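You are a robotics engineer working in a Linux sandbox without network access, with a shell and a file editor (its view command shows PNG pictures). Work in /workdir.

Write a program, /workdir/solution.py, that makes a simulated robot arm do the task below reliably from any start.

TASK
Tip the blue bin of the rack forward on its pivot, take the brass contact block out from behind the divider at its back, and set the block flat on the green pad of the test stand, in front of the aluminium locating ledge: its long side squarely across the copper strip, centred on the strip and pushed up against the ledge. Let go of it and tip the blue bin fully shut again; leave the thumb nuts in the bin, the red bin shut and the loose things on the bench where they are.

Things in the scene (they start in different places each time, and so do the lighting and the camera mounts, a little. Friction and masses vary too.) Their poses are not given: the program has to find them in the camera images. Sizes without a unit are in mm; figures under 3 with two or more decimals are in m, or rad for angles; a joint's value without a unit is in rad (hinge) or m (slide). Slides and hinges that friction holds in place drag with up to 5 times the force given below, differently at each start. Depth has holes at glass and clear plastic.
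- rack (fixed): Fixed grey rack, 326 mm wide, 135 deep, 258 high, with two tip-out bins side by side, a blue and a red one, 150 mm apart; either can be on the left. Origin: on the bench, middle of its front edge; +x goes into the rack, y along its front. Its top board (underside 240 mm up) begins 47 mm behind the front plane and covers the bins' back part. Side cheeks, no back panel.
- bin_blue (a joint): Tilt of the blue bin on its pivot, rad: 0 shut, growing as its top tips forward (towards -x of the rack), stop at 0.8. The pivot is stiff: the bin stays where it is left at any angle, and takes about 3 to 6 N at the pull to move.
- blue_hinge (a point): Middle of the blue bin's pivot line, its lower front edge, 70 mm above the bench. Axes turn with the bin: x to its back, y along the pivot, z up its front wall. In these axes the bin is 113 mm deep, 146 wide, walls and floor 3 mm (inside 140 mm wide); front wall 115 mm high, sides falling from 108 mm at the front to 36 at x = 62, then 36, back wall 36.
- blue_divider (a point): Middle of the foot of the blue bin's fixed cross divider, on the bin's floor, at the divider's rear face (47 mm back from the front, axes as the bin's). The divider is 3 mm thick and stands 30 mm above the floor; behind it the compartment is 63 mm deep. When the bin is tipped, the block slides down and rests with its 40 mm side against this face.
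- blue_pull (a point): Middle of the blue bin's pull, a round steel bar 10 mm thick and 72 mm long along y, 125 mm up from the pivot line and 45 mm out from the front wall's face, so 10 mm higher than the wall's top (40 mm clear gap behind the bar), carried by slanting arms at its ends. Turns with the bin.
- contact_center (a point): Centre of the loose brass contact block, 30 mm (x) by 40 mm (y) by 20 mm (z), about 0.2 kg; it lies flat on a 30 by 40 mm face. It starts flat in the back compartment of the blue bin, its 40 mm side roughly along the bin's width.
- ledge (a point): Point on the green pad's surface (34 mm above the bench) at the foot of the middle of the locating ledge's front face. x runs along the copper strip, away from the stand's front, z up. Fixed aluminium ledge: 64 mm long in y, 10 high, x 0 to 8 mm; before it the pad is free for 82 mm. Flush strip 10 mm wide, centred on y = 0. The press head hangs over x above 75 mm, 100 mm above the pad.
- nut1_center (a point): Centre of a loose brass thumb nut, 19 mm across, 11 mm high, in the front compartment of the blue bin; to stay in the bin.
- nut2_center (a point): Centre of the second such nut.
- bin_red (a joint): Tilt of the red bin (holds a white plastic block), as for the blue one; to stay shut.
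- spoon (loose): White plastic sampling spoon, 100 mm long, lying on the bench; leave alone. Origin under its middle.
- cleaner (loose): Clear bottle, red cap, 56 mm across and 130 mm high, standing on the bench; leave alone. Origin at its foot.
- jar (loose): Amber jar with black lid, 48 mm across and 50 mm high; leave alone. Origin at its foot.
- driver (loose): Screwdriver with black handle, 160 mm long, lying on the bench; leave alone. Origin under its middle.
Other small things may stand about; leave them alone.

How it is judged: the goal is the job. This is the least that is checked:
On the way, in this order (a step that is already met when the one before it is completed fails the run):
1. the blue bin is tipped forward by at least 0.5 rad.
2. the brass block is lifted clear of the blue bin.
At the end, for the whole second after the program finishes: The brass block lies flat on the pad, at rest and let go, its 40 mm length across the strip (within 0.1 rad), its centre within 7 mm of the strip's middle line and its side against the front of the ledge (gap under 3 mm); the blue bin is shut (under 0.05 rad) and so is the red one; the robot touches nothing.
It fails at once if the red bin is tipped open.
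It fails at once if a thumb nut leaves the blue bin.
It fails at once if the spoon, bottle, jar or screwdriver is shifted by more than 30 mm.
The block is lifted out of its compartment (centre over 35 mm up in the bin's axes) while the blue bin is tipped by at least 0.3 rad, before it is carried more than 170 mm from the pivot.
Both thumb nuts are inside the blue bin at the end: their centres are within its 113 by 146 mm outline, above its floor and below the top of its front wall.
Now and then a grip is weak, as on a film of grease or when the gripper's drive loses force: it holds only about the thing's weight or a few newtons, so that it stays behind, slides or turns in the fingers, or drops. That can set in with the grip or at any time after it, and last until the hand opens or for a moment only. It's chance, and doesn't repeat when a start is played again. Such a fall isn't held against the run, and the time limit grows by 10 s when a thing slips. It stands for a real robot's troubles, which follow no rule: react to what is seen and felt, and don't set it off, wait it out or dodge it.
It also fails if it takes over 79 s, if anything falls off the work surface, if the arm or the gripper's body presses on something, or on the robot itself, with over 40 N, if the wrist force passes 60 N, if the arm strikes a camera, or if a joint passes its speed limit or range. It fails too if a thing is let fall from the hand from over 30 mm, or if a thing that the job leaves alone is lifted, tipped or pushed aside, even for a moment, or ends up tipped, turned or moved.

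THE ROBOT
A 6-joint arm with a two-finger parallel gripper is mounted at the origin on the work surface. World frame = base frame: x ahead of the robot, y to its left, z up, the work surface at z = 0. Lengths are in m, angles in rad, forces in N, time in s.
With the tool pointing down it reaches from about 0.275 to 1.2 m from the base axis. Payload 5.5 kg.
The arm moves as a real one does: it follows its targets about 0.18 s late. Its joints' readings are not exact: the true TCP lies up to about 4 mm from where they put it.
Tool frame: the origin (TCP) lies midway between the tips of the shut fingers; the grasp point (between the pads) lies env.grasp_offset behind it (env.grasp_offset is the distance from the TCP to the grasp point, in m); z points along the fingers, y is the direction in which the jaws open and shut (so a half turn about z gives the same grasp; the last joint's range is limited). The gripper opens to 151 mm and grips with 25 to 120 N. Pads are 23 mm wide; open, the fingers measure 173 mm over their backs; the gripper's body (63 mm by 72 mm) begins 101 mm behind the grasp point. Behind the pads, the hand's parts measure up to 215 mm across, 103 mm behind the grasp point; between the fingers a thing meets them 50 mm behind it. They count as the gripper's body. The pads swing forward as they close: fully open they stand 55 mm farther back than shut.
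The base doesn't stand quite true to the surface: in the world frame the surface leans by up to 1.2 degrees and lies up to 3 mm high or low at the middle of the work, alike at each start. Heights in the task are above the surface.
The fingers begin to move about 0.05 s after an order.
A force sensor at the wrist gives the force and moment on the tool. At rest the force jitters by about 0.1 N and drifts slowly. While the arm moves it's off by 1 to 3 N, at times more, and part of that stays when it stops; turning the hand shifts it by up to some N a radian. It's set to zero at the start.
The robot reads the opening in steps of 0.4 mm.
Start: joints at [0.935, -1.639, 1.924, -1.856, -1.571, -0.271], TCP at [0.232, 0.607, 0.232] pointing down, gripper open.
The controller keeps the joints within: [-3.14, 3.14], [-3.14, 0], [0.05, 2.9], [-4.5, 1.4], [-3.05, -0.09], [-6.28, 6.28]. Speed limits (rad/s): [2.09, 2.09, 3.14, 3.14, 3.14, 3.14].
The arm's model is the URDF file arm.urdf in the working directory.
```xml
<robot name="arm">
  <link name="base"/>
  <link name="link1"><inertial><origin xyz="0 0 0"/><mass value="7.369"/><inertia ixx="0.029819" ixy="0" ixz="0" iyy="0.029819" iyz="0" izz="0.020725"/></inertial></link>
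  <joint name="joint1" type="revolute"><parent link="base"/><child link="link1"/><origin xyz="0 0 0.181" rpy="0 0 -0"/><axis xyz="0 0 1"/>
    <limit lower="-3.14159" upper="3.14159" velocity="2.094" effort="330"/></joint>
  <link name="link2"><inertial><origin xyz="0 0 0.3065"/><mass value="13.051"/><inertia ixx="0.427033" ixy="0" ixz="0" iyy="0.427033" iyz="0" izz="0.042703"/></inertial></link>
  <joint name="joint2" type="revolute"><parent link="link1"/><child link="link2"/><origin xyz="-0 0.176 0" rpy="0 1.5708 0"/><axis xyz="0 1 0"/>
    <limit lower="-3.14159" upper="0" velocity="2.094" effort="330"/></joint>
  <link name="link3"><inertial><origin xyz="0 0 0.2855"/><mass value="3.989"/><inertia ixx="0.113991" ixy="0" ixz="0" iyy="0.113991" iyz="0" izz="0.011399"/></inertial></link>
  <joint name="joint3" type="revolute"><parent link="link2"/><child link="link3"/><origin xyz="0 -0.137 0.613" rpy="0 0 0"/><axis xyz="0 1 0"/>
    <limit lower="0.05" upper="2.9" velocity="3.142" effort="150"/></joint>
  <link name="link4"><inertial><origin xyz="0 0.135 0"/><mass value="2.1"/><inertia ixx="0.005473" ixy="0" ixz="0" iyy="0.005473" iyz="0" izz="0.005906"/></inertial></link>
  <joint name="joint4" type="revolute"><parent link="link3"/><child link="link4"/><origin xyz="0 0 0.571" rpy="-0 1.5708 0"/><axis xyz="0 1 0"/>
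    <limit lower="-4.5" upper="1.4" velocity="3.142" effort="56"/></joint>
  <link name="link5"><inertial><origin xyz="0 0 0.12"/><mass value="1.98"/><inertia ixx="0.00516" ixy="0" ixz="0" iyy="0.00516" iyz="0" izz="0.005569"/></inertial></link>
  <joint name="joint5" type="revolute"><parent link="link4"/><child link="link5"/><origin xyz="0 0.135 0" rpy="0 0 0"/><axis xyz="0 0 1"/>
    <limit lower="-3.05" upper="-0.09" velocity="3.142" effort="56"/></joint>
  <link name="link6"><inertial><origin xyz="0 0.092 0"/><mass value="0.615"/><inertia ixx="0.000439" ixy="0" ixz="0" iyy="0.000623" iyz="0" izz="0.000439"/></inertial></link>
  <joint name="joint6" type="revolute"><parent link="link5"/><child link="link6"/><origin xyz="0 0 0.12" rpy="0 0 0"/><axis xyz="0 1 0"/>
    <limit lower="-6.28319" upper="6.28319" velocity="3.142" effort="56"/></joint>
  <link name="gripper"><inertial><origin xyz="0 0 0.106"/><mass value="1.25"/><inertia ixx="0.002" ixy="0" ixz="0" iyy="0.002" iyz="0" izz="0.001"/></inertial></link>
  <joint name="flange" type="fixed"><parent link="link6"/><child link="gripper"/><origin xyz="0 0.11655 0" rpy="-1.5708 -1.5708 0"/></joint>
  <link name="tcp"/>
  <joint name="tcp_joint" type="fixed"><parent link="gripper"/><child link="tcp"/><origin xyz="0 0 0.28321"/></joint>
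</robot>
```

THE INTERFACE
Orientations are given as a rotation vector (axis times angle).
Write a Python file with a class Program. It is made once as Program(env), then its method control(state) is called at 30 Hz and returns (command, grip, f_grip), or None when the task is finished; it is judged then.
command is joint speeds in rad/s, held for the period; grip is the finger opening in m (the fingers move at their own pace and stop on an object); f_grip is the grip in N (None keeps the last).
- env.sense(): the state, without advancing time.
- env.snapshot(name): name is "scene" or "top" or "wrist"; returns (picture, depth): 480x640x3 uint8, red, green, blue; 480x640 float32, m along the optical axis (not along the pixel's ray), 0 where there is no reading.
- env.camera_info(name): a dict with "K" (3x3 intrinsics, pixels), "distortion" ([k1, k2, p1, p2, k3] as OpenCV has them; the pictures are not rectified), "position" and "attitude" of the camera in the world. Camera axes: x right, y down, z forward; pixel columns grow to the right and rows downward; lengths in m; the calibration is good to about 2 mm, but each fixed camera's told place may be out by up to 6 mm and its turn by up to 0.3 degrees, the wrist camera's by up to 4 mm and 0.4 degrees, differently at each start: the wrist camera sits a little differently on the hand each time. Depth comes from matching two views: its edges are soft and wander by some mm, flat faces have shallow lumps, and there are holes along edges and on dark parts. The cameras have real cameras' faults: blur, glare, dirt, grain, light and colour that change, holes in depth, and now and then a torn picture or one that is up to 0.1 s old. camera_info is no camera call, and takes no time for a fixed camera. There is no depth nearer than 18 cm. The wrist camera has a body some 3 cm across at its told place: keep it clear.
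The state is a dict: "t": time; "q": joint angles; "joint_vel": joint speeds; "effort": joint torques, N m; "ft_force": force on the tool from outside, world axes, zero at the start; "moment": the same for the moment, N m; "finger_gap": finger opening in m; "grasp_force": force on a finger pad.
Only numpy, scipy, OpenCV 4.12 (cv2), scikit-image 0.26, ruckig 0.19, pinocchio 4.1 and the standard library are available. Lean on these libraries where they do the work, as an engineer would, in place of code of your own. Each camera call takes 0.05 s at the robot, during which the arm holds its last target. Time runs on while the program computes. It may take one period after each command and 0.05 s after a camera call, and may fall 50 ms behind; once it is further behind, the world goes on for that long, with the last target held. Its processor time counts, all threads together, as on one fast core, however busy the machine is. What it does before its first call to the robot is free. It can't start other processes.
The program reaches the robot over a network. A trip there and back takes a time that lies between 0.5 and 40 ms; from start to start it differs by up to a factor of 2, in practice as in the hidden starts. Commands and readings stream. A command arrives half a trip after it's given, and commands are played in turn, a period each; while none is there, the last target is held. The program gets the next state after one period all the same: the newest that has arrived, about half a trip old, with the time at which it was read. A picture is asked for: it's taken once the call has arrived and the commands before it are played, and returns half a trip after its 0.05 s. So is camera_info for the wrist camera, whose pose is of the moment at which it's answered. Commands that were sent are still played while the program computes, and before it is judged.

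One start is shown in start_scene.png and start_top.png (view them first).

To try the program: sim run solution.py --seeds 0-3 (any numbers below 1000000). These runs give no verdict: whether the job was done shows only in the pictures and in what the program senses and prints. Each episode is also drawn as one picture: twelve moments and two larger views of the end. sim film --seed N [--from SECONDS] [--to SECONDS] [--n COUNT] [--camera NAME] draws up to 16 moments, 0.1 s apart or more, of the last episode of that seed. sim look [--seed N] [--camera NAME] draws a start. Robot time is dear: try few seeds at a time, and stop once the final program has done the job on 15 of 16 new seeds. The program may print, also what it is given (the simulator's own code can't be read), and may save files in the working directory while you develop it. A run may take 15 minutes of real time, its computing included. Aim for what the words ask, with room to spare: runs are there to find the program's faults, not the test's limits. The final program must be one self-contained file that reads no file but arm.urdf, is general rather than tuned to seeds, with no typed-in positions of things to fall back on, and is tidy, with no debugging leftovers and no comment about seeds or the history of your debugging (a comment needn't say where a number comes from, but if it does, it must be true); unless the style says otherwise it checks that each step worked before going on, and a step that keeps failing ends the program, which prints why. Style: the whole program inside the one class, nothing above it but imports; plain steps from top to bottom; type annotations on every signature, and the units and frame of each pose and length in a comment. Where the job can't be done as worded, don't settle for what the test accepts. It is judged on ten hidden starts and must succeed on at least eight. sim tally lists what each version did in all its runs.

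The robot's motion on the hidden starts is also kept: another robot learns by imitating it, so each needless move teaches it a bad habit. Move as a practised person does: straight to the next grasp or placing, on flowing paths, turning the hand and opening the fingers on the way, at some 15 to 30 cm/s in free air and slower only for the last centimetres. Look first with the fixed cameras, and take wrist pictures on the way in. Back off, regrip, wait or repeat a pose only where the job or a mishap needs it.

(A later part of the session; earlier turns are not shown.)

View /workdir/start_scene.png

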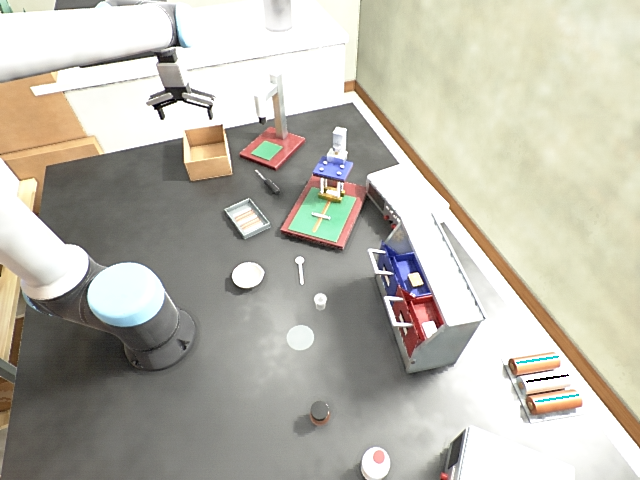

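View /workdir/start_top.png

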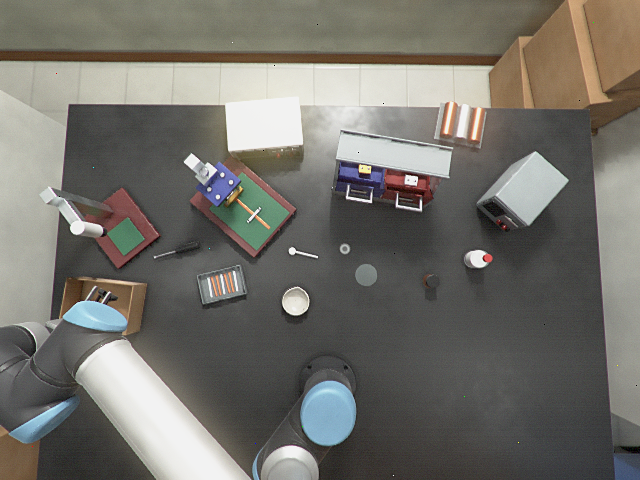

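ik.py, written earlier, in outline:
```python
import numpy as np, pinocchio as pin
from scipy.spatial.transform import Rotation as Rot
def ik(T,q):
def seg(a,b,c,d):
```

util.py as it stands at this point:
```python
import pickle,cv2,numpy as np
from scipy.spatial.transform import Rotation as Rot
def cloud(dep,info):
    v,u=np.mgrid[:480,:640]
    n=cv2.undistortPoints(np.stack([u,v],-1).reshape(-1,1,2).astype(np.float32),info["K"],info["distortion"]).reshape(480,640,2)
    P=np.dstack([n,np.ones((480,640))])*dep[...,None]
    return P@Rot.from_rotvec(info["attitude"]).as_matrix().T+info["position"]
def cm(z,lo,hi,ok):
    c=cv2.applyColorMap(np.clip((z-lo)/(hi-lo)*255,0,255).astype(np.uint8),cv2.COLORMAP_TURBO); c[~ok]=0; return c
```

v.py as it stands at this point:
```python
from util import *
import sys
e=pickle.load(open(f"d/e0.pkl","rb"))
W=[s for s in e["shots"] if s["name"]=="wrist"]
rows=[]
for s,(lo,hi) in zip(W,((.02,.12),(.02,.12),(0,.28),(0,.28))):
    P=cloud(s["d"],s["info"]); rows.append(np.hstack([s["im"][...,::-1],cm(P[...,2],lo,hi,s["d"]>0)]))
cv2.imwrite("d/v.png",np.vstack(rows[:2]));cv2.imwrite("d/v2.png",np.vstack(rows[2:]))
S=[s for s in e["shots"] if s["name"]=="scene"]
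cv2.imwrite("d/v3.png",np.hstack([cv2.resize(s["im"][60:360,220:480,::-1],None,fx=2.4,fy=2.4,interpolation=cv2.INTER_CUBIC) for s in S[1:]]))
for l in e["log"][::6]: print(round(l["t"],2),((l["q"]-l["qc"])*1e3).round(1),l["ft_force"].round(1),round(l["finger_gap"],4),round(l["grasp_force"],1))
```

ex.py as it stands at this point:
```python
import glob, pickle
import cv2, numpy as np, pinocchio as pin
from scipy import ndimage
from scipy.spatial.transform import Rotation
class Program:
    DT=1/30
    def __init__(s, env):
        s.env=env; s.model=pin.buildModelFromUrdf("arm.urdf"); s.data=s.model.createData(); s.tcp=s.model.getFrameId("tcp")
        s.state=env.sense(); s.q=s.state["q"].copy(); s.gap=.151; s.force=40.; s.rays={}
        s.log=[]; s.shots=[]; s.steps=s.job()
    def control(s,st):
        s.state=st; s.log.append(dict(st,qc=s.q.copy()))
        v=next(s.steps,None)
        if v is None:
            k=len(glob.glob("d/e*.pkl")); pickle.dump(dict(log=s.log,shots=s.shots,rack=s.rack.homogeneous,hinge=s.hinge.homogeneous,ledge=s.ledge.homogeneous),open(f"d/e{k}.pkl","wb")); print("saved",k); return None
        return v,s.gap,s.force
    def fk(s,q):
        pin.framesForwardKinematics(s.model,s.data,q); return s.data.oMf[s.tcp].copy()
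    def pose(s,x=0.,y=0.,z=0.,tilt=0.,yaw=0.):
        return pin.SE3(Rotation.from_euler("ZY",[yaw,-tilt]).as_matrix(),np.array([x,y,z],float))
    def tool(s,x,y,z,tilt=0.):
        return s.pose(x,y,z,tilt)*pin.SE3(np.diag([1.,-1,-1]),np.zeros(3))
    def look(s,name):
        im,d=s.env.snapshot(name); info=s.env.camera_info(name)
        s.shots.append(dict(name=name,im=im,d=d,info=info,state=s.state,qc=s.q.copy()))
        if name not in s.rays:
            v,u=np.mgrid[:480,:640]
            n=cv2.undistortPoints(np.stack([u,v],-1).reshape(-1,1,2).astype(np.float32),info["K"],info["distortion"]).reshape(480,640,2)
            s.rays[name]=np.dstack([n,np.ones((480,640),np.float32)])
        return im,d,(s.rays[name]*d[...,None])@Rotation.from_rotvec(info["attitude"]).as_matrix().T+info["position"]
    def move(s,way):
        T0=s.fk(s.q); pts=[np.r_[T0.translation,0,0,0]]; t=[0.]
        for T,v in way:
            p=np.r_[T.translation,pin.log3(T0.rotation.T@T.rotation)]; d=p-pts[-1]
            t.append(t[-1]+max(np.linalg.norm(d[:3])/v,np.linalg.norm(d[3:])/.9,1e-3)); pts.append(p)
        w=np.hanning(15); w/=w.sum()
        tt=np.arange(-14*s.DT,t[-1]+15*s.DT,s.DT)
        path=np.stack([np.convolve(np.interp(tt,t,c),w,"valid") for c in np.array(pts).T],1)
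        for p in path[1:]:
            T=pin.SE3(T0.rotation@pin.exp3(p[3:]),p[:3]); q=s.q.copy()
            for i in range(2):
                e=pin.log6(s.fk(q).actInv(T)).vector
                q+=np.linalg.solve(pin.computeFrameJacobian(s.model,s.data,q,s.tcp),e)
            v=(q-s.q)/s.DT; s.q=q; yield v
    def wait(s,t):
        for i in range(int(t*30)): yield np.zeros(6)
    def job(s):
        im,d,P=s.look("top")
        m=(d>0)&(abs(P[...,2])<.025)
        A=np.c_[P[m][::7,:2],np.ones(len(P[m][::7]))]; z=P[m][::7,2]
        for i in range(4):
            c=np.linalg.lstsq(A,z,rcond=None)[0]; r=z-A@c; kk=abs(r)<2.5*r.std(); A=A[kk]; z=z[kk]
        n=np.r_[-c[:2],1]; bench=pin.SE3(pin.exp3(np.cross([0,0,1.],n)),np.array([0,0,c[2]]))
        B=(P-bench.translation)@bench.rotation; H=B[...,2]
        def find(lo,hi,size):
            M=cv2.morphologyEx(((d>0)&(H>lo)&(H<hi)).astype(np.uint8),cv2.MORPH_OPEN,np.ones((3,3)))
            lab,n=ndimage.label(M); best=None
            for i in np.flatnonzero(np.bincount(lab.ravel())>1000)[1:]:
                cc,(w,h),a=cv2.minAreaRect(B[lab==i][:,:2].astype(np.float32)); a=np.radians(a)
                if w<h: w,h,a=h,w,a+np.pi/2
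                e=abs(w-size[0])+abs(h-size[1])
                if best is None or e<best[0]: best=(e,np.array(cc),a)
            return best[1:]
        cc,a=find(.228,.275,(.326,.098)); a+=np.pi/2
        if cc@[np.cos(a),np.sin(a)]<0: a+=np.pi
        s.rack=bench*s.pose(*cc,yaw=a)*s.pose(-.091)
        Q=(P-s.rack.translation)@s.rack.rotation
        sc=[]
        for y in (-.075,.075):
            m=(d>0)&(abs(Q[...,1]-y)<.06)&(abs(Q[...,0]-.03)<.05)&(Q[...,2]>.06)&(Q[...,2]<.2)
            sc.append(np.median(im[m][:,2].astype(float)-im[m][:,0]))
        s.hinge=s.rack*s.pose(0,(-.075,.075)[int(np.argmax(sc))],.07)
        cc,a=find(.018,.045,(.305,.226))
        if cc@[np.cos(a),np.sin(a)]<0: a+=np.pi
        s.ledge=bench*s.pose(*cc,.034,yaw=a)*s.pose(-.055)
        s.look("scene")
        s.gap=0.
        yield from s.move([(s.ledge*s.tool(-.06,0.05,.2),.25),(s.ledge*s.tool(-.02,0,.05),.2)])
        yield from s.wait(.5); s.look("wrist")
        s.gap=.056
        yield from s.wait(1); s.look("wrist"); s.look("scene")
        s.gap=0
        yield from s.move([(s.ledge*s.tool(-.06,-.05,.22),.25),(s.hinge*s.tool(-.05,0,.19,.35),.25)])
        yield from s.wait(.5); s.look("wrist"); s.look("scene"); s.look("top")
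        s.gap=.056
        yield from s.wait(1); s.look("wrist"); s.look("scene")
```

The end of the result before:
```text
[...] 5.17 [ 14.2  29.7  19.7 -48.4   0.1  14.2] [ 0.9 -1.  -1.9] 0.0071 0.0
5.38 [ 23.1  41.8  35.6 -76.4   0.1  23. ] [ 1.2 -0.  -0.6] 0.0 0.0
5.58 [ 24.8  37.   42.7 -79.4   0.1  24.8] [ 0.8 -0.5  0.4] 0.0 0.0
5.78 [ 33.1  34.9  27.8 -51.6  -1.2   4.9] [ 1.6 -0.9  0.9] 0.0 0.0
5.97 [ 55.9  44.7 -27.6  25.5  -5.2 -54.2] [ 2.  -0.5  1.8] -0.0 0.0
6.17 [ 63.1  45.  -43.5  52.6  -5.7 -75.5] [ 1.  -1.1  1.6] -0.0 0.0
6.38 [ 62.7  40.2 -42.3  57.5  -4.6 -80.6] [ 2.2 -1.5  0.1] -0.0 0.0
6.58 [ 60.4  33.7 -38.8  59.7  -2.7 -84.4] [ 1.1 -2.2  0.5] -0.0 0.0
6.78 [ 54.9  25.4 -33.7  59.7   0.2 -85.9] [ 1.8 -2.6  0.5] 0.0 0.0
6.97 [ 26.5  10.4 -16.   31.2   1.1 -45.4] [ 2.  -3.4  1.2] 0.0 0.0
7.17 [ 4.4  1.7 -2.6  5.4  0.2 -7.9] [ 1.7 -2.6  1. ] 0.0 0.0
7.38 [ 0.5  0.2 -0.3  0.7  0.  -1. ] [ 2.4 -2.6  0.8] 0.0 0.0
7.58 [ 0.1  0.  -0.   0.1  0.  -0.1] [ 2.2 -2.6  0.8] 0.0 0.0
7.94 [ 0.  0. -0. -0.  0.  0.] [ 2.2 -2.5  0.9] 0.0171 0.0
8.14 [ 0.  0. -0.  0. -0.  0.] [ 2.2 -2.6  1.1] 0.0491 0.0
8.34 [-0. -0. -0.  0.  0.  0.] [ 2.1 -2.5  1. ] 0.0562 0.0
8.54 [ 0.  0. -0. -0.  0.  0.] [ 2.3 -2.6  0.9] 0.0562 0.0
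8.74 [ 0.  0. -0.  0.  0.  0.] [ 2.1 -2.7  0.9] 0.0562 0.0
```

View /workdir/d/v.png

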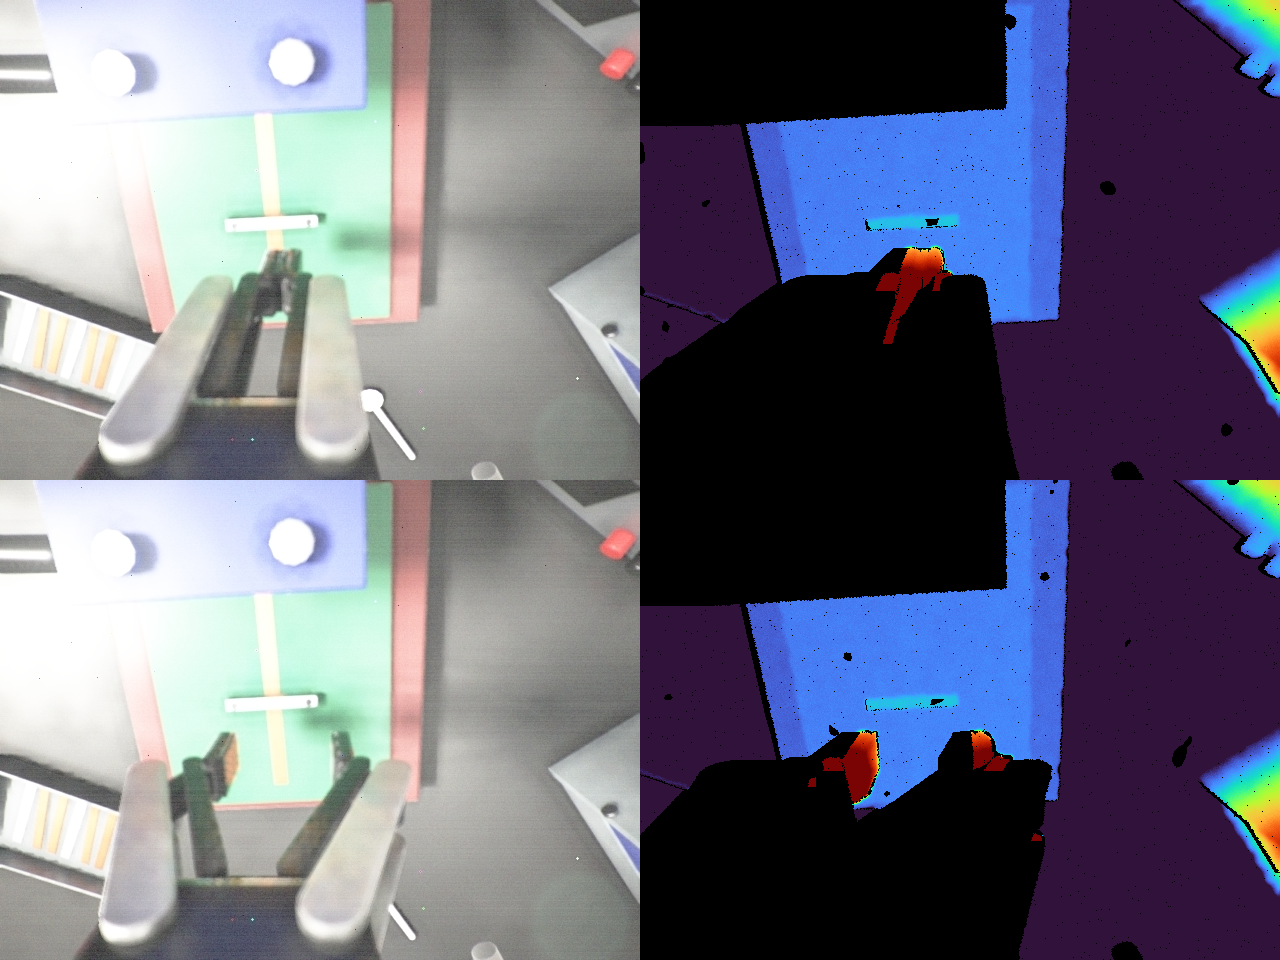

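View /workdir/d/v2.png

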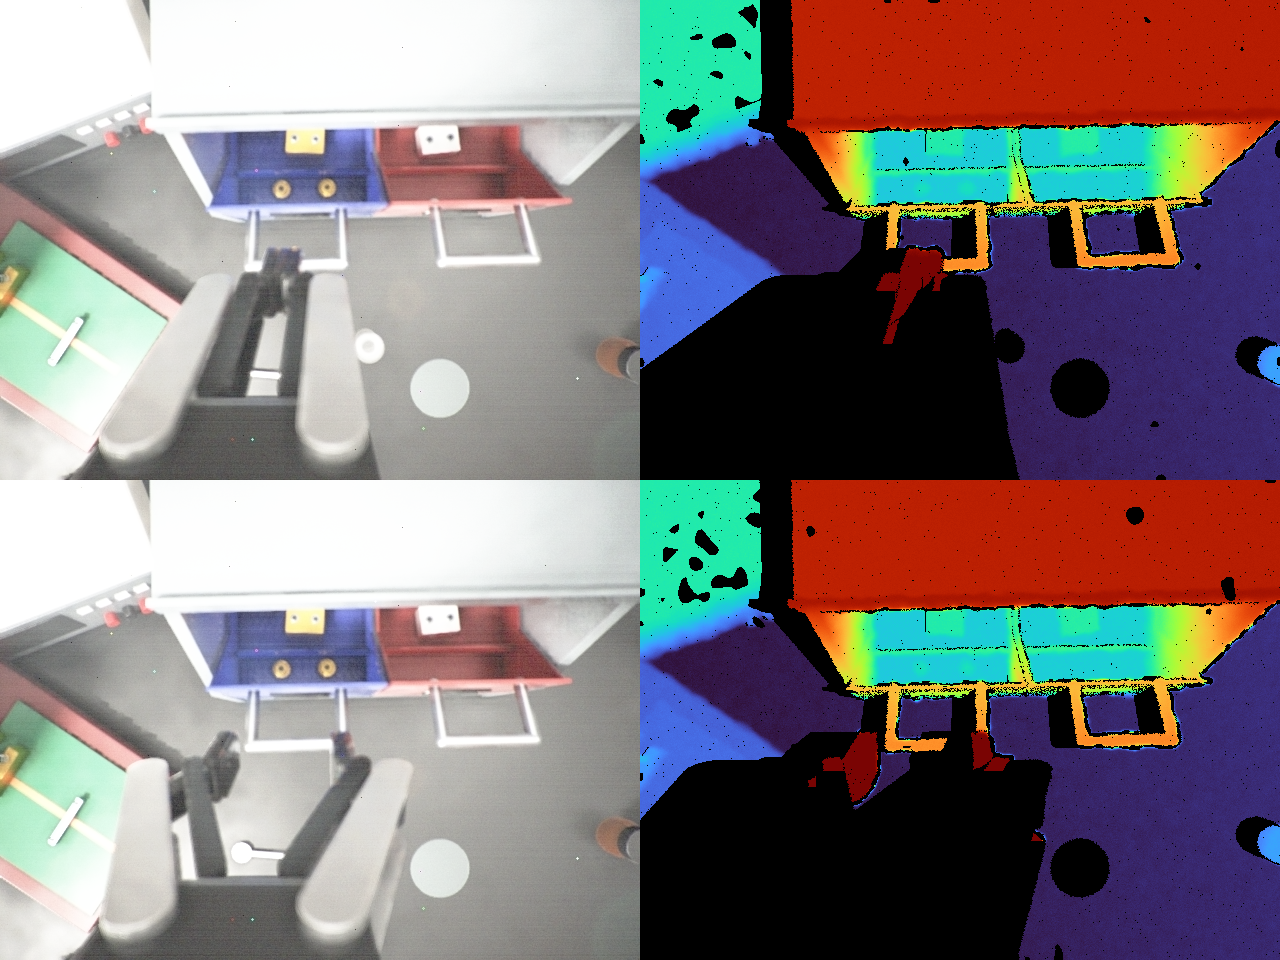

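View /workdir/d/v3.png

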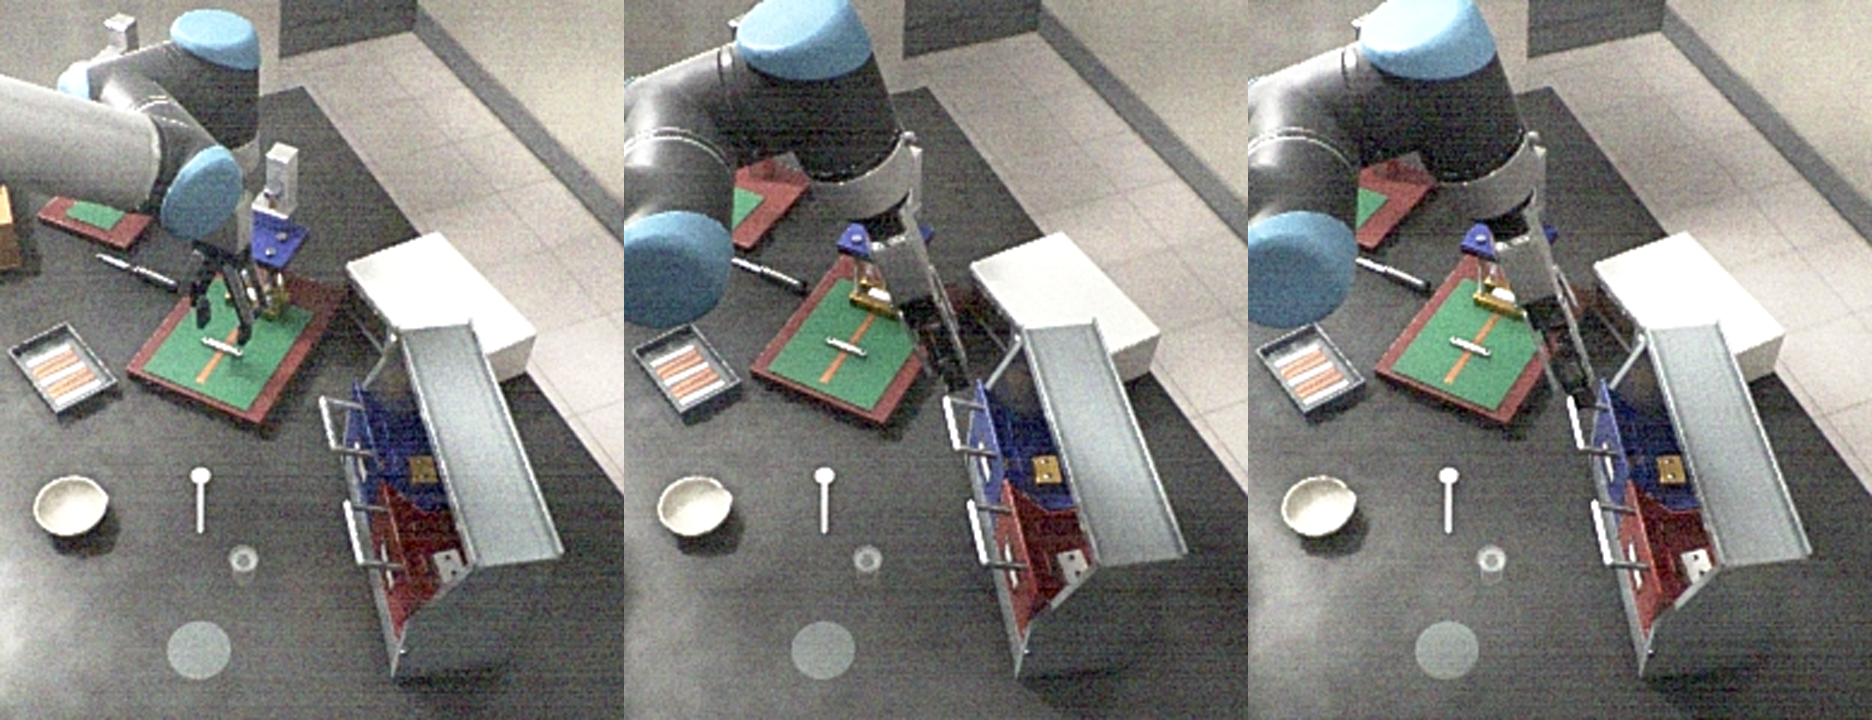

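```bash
cd /workdir; python3 -c "import matplotlib" ; cat >> util.py <<'E'
def loc(P,T): return (P-T[:3,3])@T[:3,:3]
def scat(Q,ax,lim,sc=3,col=None,grid=10):
    (a0,a1),(b0,b1)=lim
    img=np.full((int((b1-b0)*sc),int((a1-a0)*sc),3),255,np.uint8)
    for g in range(int(np.ceil(a0/grid))*grid,a1,grid):
        x=int((g-a0)*sc); img[:,x]=(225,225,225) if g%(5*grid) else (150,150,150)
        if g%(2*grid)==0: cv2.putText(img,str(g),(x,10),0,.35,(0,0,0))
    for g in range(int(np.ceil(b0/grid))*grid,b1,grid):
        y=min(int((b1-g)*sc),len(img)-1); img[y]=(225,225,225) if g%(5*grid) else (150,150,150)
        if g%(2*grid)==0: cv2.putText(img,str(g),(0,y),0,.35,(0,0,0))
    x=((Q[:,ax[0]]*1e3-a0)*sc).astype(int); y=((b1-Q[:,ax[1]]*1e3)*sc).astype(int)
    k=(x>=0)&(y>=0)&(x<img.shape[1])&(y<img.shape[0])
    img[y[k],x[k]]=(200,0,0) if col is None else col[k]
    return img
def fk(q):
    import ik,pinocchio as pin
    pin.framesForwardKinematics(ik.m,ik.da,q); return ik.da.oMf[ik.F].homogeneous.copy()
E
cat > v.py <<'E'
from util import *
rows=[];r2=[]
for k in (0,1):
    e=pickle.load(open(f"d/e{k}.pkl","rb"))
    W=[s for s in e["shots"] if s["name"]=="wrist"]
    s=W[2]; Q=loc(cloud(s["d"],s["info"])[s["d"]>0],e["hinge"])
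    c=cm(Q[:,2:3],0,.2,np.ones((len(Q),1),bool))[:,0]
    a=scat(Q[abs(Q[:,1])<.03],(0,2),((-80,160),(-20,200)),2.5)
    m=Q[:,2]>-.02
    rows.append(np.hstack([a,scat(Q[m],(1,0),((-250,250),(-80,140)),2.5,c[m])]))
    r=[]
    for s in W:
        Q=loc(cloud(s["d"],s["info"])[s["d"]>0],fk(s["qc"]))
        Q=Q[(Q[:,2]<.02)&(abs(Q[:,0])<.03)]
        r.append(np.vstack([scat(Q,(1,2),((-45,45),(-50,10)),5,grid=5),scat(Q,(1,0),((-45,45),(-20,25)),5,grid=5)]))
    r2.append(np.hstack(r))
cv2.imwrite("d/v.png",np.vstack(rows));cv2.imwrite("d/v2.png",np.vstack(r2))
E
python3 v.py
```

View /workdir/d/v.png

View /workdir/d/v2.png

```text
Traceback (most recent call last):
  File "<string>", line 1, in <module>
    import matplotlib
ModuleNotFoundError: No module named 'matplotlib'
```

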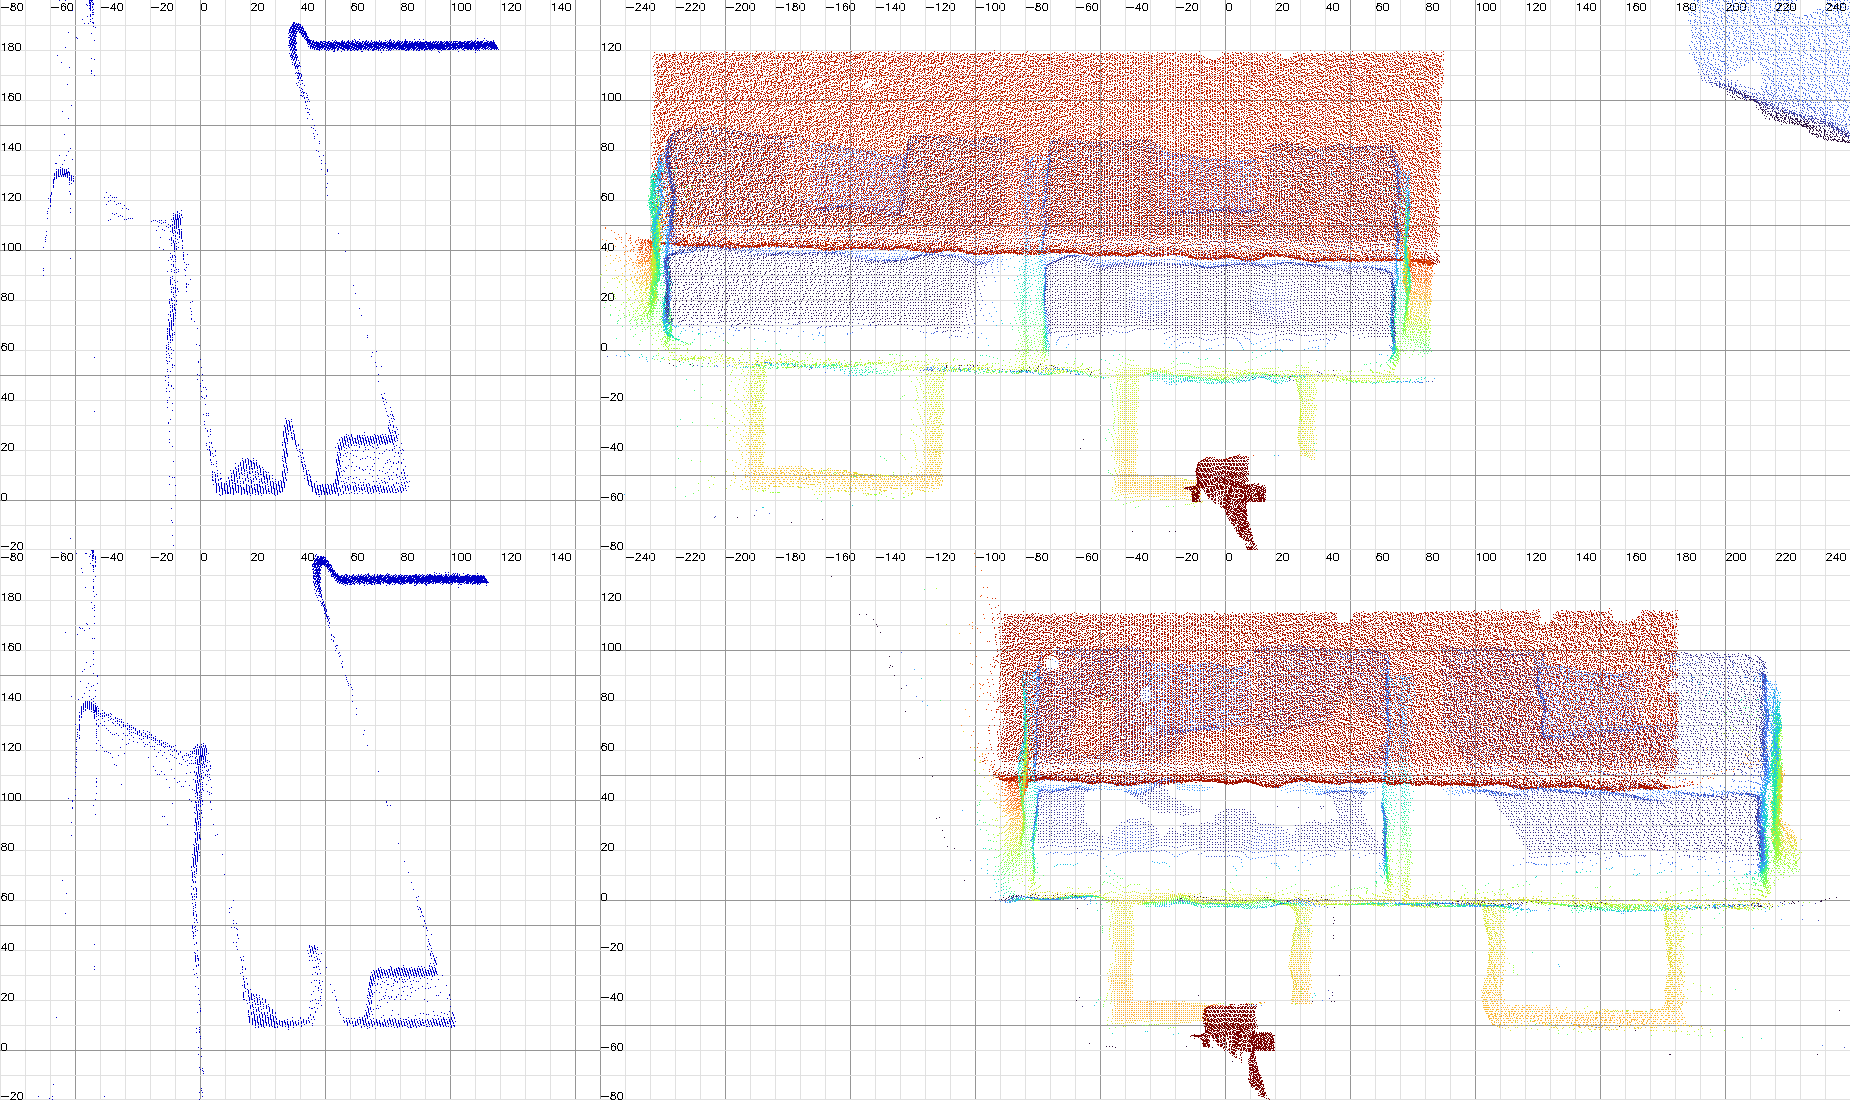

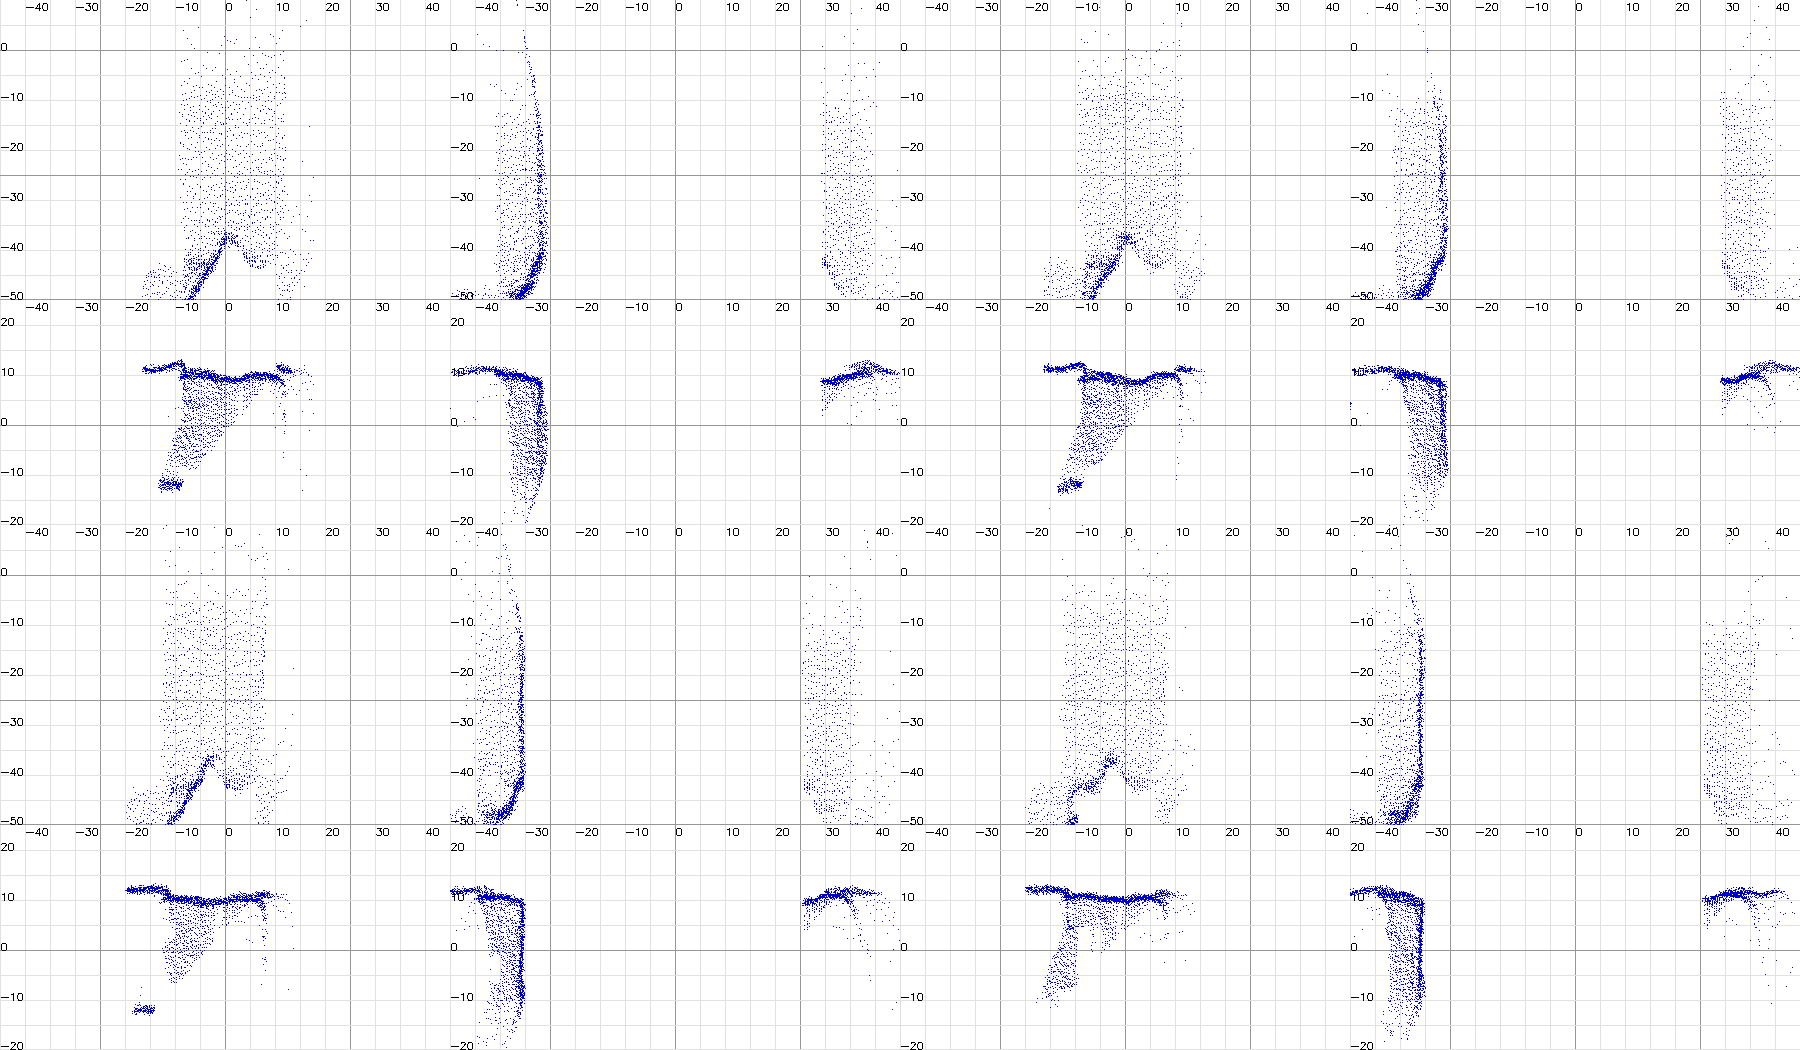

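```bash
cd /workdir; cat > solution.py <<'E'
from collections.abc import Callable, Generator
from typing import Any

import cv2
import numpy as np
import pinocchio as pin
from scipy import ndimage, optimize
from scipy.spatial.transform import Rotation


class Program:
    Steps = Generator[np.ndarray, None, Any]
    Waypoint = tuple[pin.SE3, float, float]
    DT = 1 / 30
    FAST, SLOW, CREEP = 0.25, 0.08, 0.012
    TURN = 0.9
    OPEN_TILT = 0.75
    PULL = np.array([-0.045, 0.0, 0.125])
    REACH = 0.0165
    BLOCK = np.array([0.030, 0.040, 0.020])
    BIN_BOXES = np.array([
        [[0, -73, 0], [113, 73, 3]], [[0, -73, 0], [3, 73, 115]], [[44, -73, 0], [47, 73, 33]], [[110, -73, 0], [113, 73, 36]],
        [[0, -73, 0], [113, -70, 36]], [[0, 70, 0], [113, 73, 36]], [[0, -73, 0], [30, -70, 72]], [[0, 70, 0], [30, 73, 72]],
        [[-49, -36, 121], [-41, 36, 129.5]]]) / 1000

    def __init__(self, env: Any) -> None:
        self.env = env
        self.model = pin.buildModelFromUrdf("arm.urdf")
        self.data = self.model.createData()
        self.tcp = self.model.getFrameId("tcp")
        self.rays = {}
        for name in ("top", "wrist"):
            info = env.camera_info(name)
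            pixels = np.mgrid[:480, :640][::-1].reshape(2, -1).T.astype(np.float32)
            flat = cv2.undistortPoints(pixels[:, None], info["K"], info["distortion"]).reshape(480, 640, 2)
            self.rays[name] = np.dstack([flat, np.ones((480, 640), np.float32)])
        self.state = env.sense()
        self.q = self.state["q"].copy()
        self.gap = self.state["finger_gap"]
        self.grip = 60.0
        self.camera_shift = np.zeros(3)
        self.steps = self.job()

    def control(self, state: dict) -> tuple[np.ndarray, float, float] | None:
        self.state = state
        try:
            speeds = next(self.steps, None)
        except RuntimeError as trouble:
            print(f"Stopped: {trouble}")
            return None
        return None if speeds is None else (speeds, self.gap, self.grip)

    def job(self):
        self.survey()
        yield from self.move([(self.hinge * self.tool(-0.075, 0, 0.175, 0.35), self.FAST, 0.0)])
        yield from self.settle()
        _, cloud = self.look("wrist")
        self.calibrate(cloud)
        cloud = cloud + self.fk(self.q).rotation @ self.camera_shift
        self.locate_rack(cloud)
        arc = [(self.at_pull(a, self.REACH, 0.35 + 0.27 * a), self.SLOW if a > .05 else .04, 0.0) for a in np.linspace(0, self.OPEN_TILT, 16)]
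        tipped = self.hinge * self.pose(tilt=self.OPEN_TILT)
        yield from self.move([(self.at_pull(0, self.REACH + 0.006, 0.35, 0.015), 0.15, 0.0), (self.at_pull(0, self.REACH + 0.005, 0.35), self.SLOW, 0.0)] + arc, self.pressed(45))
        yield from self.move([(self.at_pull(self.OPEN_TILT, self.REACH + 0.008, 0.6, 0.02), 0.12, 0.0),
                              (tipped * self.tool(0.02, 0, 0.142, -.07), 0.2, 0.054), (tipped * self.tool(0.062, 0, 0.105), 0.2, 0.054)])
        yield from self.settle()
        _, cloud = self.look("wrist")
        P = self.local(tipped, cloud)
        m = (abs(P[..., 1]) < .06) & (P[..., 0] > .045) & (P[..., 0] < .107) & (abs(P[..., 2] - .023) < .004)
        c, a, size = self.rectangle(m, P, (.04, .03), 300)
        print("block", c, a, size)
        block = tipped * self.pose(*c, .013, yaw=(a + np.pi) % np.pi - np.pi / 2)
        yield from self.move([(block * self.tool(.0015, 0, .035), .15, .054), (block * self.tool(.0015, 0, -.0075), .05, .054)], self.pressed(15))
        yield from self.settle()
        self.gap = 0.0
        for _ in range(15):
            yield np.zeros(6)
        print("gap", self.state["finger_gap"], self.state["grasp_force"])
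        yield from self.move([(block * self.tool(.003, 0, .035), self.SLOW, 0), (block * self.tool(.003, 0, .16), .2, 0),
                              (self.rack * self.tool(-.11, .12, .21, .35), self.FAST, 0), (self.ledge * self.tool(-.025, 0, .055), self.FAST, 0)])
        yield from self.settle()
        _, cloud = self.look("wrist")
        P = self.local(self.ledge, cloud)
        m = (abs(P[..., 0]) < .06) & (abs(P[..., 1]) < .06) & (abs(P[..., 2]) < .02)
        h = np.median(P[m][:, 2])
        c, a, size = self.rectangle(m & (abs(P[..., 2] - h - .01) < .004), P, (.064, .008), 200)
        print("ledge", c, a, size, h)
        self.ledge = self.ledge * self.pose(*c, h, yaw=a % np.pi - np.pi / 2) * self.pose(-.004)
        hit = yield from self.move([(self.ledge * self.tool(-.018, 0, .009), self.SLOW, 0), (self.ledge * self.tool(-.018, 0, -.004), self.CREEP, 0)], self.pressed(5))
        z = self.ledge.actInv(self.fk(self.state["q"]).translation)[2]
        print("pad", hit, z)
        yield from self.move([(self.ledge * self.tool(-.018, 0, z + .0005), .03, 0)])
        hit = yield from self.move([(self.ledge * self.tool(-.007, 0, z + .0005), self.CREEP, 0)], self.pressed(5, self.ledge.rotation[:, 0]))
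        x = self.ledge.actInv(self.fk(self.state["q"]).translation)[0]
        print("ledge", hit, x)
        yield from self.move([(self.ledge * self.tool(x, 0, z + .0005), .03, 0)])
        self.gap = .06
        for _ in range(10):
            yield np.zeros(6)
        self.look("wrist")
        T = self.OPEN_TILT
        arc = [(self.at_pull(a, -self.REACH, 0.35 + 0.15 * a), self.SLOW, 0.0) for a in np.linspace(T, .06, 16)]
        yield from self.move([(self.ledge * self.tool(x - .002, 0, .04), .12, .06), (self.rack * self.tool(-.16, .2, .19, .3), self.FAST, 0),
                              (self.at_pull(T, -self.REACH - .012, .46, .04), self.FAST, 0), (self.at_pull(T, -self.REACH - .008, .46), self.SLOW, 0)] + arc + [(self.at_pull(-.01, -self.REACH, .35), self.CREEP, 0)], self.pressed(40))
        yield from self.move([(self.at_pull(0, -self.REACH - .015, .35, .05), .12, 0)])
        yield from self.settle()
        self.look("wrist")

    def survey(self):
        picture, cloud = self.look("top")
        flat = cloud[::4, ::4].reshape(-1, 3)
        flat = flat[abs(flat[:, 2]) < .025]
        for _ in range(4):
            A = np.c_[flat[:, :2], np.ones(len(flat))]
            c = np.linalg.lstsq(A, flat[:, 2], rcond=None)[0]
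            r = flat[:, 2] - A @ c
            flat = flat[abs(r) < 2.5 * r.std()]
        self.bench = pin.SE3(pin.exp3(np.array([c[1], -c[0], 0])), np.array([0, 0, c[2]]))
        P = self.local(self.bench, cloud)
        c, a, _ = self.rectangle(abs(P[..., 2] - .252) < .024, P, (.326, .098), 1000)
        a += np.pi / 2
        if c @ [np.cos(a), np.sin(a)] < 0:
            a += np.pi
        self.rack = self.bench * self.pose(*c, yaw=a) * self.pose(-.093)
        Q = self.local(self.rack, cloud)
        sc = []
        for y in (-.075, .075):
            m = (abs(Q[..., 1] - y) < .06) & (abs(Q[..., 0] - .03) < .05) & (abs(Q[..., 2] - .13) < .07)
            sc.append(np.median(picture[m][:, 2].astype(float) - picture[m][:, 0]))
        self.side = (-.075, .075)[int(np.argmax(sc))]
        self.hinge = self.rack * self.pose(0, self.side, .07)
        c, a, _ = self.rectangle(abs(P[..., 2] - .032) < .013, P, (.305, .226), 1000)
        if c @ [np.cos(a), np.sin(a)] < 0:
            a += np.pi
        self.ledge = self.bench * self.pose(*c, .034, yaw=a) * self.pose(-.055)

    def calibrate(self, cloud):
        P = self.local(self.fk(self.q), cloud)
        F = P[(abs(P[..., 0] - .011) < .008) & (abs(P[..., 1]) < .02) & (abs(P[..., 2] + .022) < .011)]
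        x, y = np.median(F[:, 0]), np.percentile(F[:, 1], [4, 96])
        print("fingers", len(F), x, y.mean(), np.ptp(y))
        self.camera_shift = np.array([.0102 - x, -y.mean(), 0])

    def locate_rack(self, cloud):
        boxes = np.vstack([self.BIN_BOXES, self.BIN_BOXES - [0, 2 * self.side, 0],
                           np.array([[[.047, -.163, .17], [.135, .163, .18]], [[.047, -.163, .17], [.051, .163, .188]]]) - [0, self.side, 0]])
        P = self.local(self.hinge, cloud[::2, ::2]).reshape(-1, 3)
        P = P[(abs(P[:, 0]) < .07) & (abs(P[:, 1] + self.side) < .16) & (abs(P[:, 2] - .09) < .11)]
        d, s = self.fit(P, boxes, [0, 1, 2, 5])
        print("rack", d.translation.round(4), pin.log3(d.rotation).round(3), s)
        self.hinge = self.hinge * d
        self.rack = self.hinge * self.pose(0, -self.side, -.07)

    def fit(self, points, boxes, free):
        points = points[self.distance(points, boxes) < .015]
        points = points[::max(1, len(points) // 1200)]
        def motion(x):
            v = np.zeros(6); v[free] = x
            return pin.SE3(pin.exp3(v[3:] * 10), v[:3])
        x = np.zeros(len(free))
        for scale in (.004, .001):
            r = optimize.least_squares(lambda x: self.distance(self.local(motion(x), points), boxes), x, loss="cauchy", f_scale=scale, x_scale=.01, max_nfev=10, ftol=1e-3)
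            x = r.x
        return motion(x), float(np.mean(abs(r.fun) < .002))

    @staticmethod
    def distance(points, boxes):
        d = np.maximum(boxes[:, 0].T[:, :, None] - points.T[:, None], points.T[:, None] - boxes[:, 1].T[:, :, None])
        return (np.sqrt((np.maximum(d, 0) ** 2).sum(0)) + np.minimum(d.max(0), 0)).min(0)

    def rectangle(self, mask, P, size, least):
        labels, _ = ndimage.label(cv2.morphologyEx(mask.astype(np.uint8), cv2.MORPH_OPEN, np.ones((3, 3))))
        found = []
        for i in np.flatnonzero(np.bincount(labels.ravel()) > least)[1:]:
            c, (w, h), a = cv2.minAreaRect(P[labels == i][:, :2].astype(np.float32))
            found.append((np.array(c), np.radians(a) + (np.pi / 2 if w < h else 0), np.array([max(w, h), min(w, h)])))
        if not found:
            raise RuntimeError("nothing")
        return min(found, key=lambda f: abs(f[2] - size).sum())

    def look(self, name):
        picture, depth = self.env.snapshot(name)
        info = self.env.camera_info(name)
        position = info["position"] + (self.fk(self.q).rotation @ self.camera_shift if name == "wrist" else 0)
        points = self.rays[name] * np.where(depth > 0, depth, np.nan)[..., None]
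        return picture, points @ Rotation.from_rotvec(info["attitude"]).as_matrix().T + position

    def pressed(self, limit, along=None):
        rest = self.state["ft_force"].copy()
        if along is None:
            return lambda: np.linalg.norm(self.state["ft_force"] - rest) > limit
        return lambda: (rest - self.state["ft_force"]) @ along > limit

    def move(self, way, until=None):
        start = self.fk(self.q)
        knots, times = [np.r_[start.translation, 0, 0, 0]], [0.0]
        for pose, speed, _ in way:
            knots.append(np.r_[pose.translation, pin.log3(start.rotation.T @ pose.rotation)])
            step = knots[-1] - knots[-2]
            times.append(times[-1] + max(np.linalg.norm(step[:3]) / speed, np.linalg.norm(step[3:]) / self.TURN, 1e-3))
        window = np.hanning(15)[1:-1]
        clock = np.arange(-11, times[-1] / self.DT + 13) * self.DT
        path = np.array([np.convolve(np.interp(clock, times, k), window / window.sum(), "valid") for k in np.transpose(knots)]).T
        for t, point in zip(clock, path):
            if until is not None and until():
                return True
            self.gap = way[int(np.clip(np.searchsorted(times, t + self.DT) - 1, 0, len(way) - 1))][2]
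            goal, q = pin.SE3(start.rotation @ pin.exp3(point[3:]), point[:3]), self.q.copy()
            for _ in range(2):
                error = pin.log6(self.fk(q).actInv(goal)).vector
                q += np.linalg.solve(pin.computeFrameJacobian(self.model, self.data, q, self.tcp), error)
            speeds, self.q = (q - self.q) / self.DT, q
            yield speeds
        return False

    def settle(self):
        for _ in range(20):
            if np.linalg.norm(self.fk(self.state["q"]).translation - self.fk(self.q).translation) < .0004:
                return
            yield np.zeros(6)

    def at_pull(self, angle, behind, lean, up=-.016):
        return self.hinge * self.pose(tilt=angle) * self.pose(*self.PULL, tilt=lean - angle) * self.tool(behind, 0, up)

    def fk(self, q):
        pin.framesForwardKinematics(self.model, self.data, q)
        return self.data.oMf[self.tcp].copy()

    @staticmethod
    def local(frame, points):
        return (points - frame.translation) @ frame.rotation

    @staticmethod
    def pose(x=0., y=0., z=0., tilt=0., yaw=0.):
        return pin.SE3(pin.rpy.rpyToMatrix(0., -tilt, yaw), np.array([x, y, z], float))

    def tool(self, x, y, z, tilt=0.):
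        return self.pose(x, y, z, tilt) * pin.SE3(np.diag([1., -1, -1]), np.zeros(3))
E
cat > wrap.txt <<'E'


import glob as _g, pickle as _p
_Base = Program
class _Env:
    def __init__(s, env, owner): s.e=env; s.o=owner; s.grasp_offset=env.grasp_offset
    def sense(s): return s.e.sense()
    def snapshot(s, n):
        r=s.e.snapshot(n); o=s.o
        o.shots.append(dict(name=n,im=r[0],d=r[1],t=o.state["t"],qc=o.q.copy(),state=o.state,shift=o.camera_shift.copy(),tilt=getattr(o,"tilt",None),
            **{k:getattr(o,k).homogeneous for k in ("hinge","ledge","bench","rack") if hasattr(o,k)})); return r
    def camera_info(s, n):
        r=s.e.camera_info(n)
        if s.o.shots and s.o.shots[-1]["name"]==n: s.o.shots[-1].setdefault("info",r)
        return r
class Program(_Base):
    def __init__(s, env):
        s.shots=[]; s.log=[]; _Base.__init__(s,_Env(env,s))
    def tamper(s,r): return r
    def control(s, st):
        s.log.append(dict(st,qc=s.q.copy(),gapc=s.gap))
        try: r=_Base.control(s,st)
        except Exception:
            import traceback; print(traceback.format_exc()); r=None
        if r is None:
            k=len(_g.glob("d/r*.pkl")); _p.dump(dict(log=s.log,shots=s.shots,**{k:getattr(s,k).homogeneous for k in ("hinge","ledge","bench") if hasattr(s,k)}),open(f"d/r{k}.pkl","wb")); print("saved",k)
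            return None
        return s.tamper(r)
E
cat solution.py wrap.txt > dev.py
cat > off.py <<'E'
from util import *
import pinocchio as pin,time
from solution import Program
for k in (0,1):
    e=pickle.load(open(f"d/e{k}.pkl","rb")); W=[s for s in e["shots"] if s["name"]=="wrist"]
    class Env:
        def camera_info(s,n): return W[0]["info"]
        def sense(s): return W[2]["state"]
    p=Program(Env()); s=W[2]; P=cloud(s["d"],s["info"]); P[s["d"]==0]=np.nan
    p.hinge=pin.SE3(e["hinge"]); p.side=round(loc(e["hinge"][:3,3],e["rack"])[1],3)
    p.calibrate(P); t=time.time(); p.locate_rack(P); print(time.time()-t); p.locate_rack(P)
E
python3 off.py
```

```text
fingers 549 0.009226479515908478 0.00141607465067545 0.01933704417609411
rack [-0.0097 -0.0026  0.0017] [0.    0.    0.023] 0.842741935483871
0.15535950660705566
rack [ 0.     -0.0004  0.    ] [0.    0.    0.002] 0.8391881342701015
fingers 577 0.010280852652665654 -0.0018464754807086849 0.019348224374916314
rack [ 0.0001 -0.0063  0.0078] [0.    0.    0.012] 0.8200455580865603
0.17423439025878906
rack [-0.      0.0002  0.0002] [ 0.     0.    -0.001] 0.8026905829596412
```

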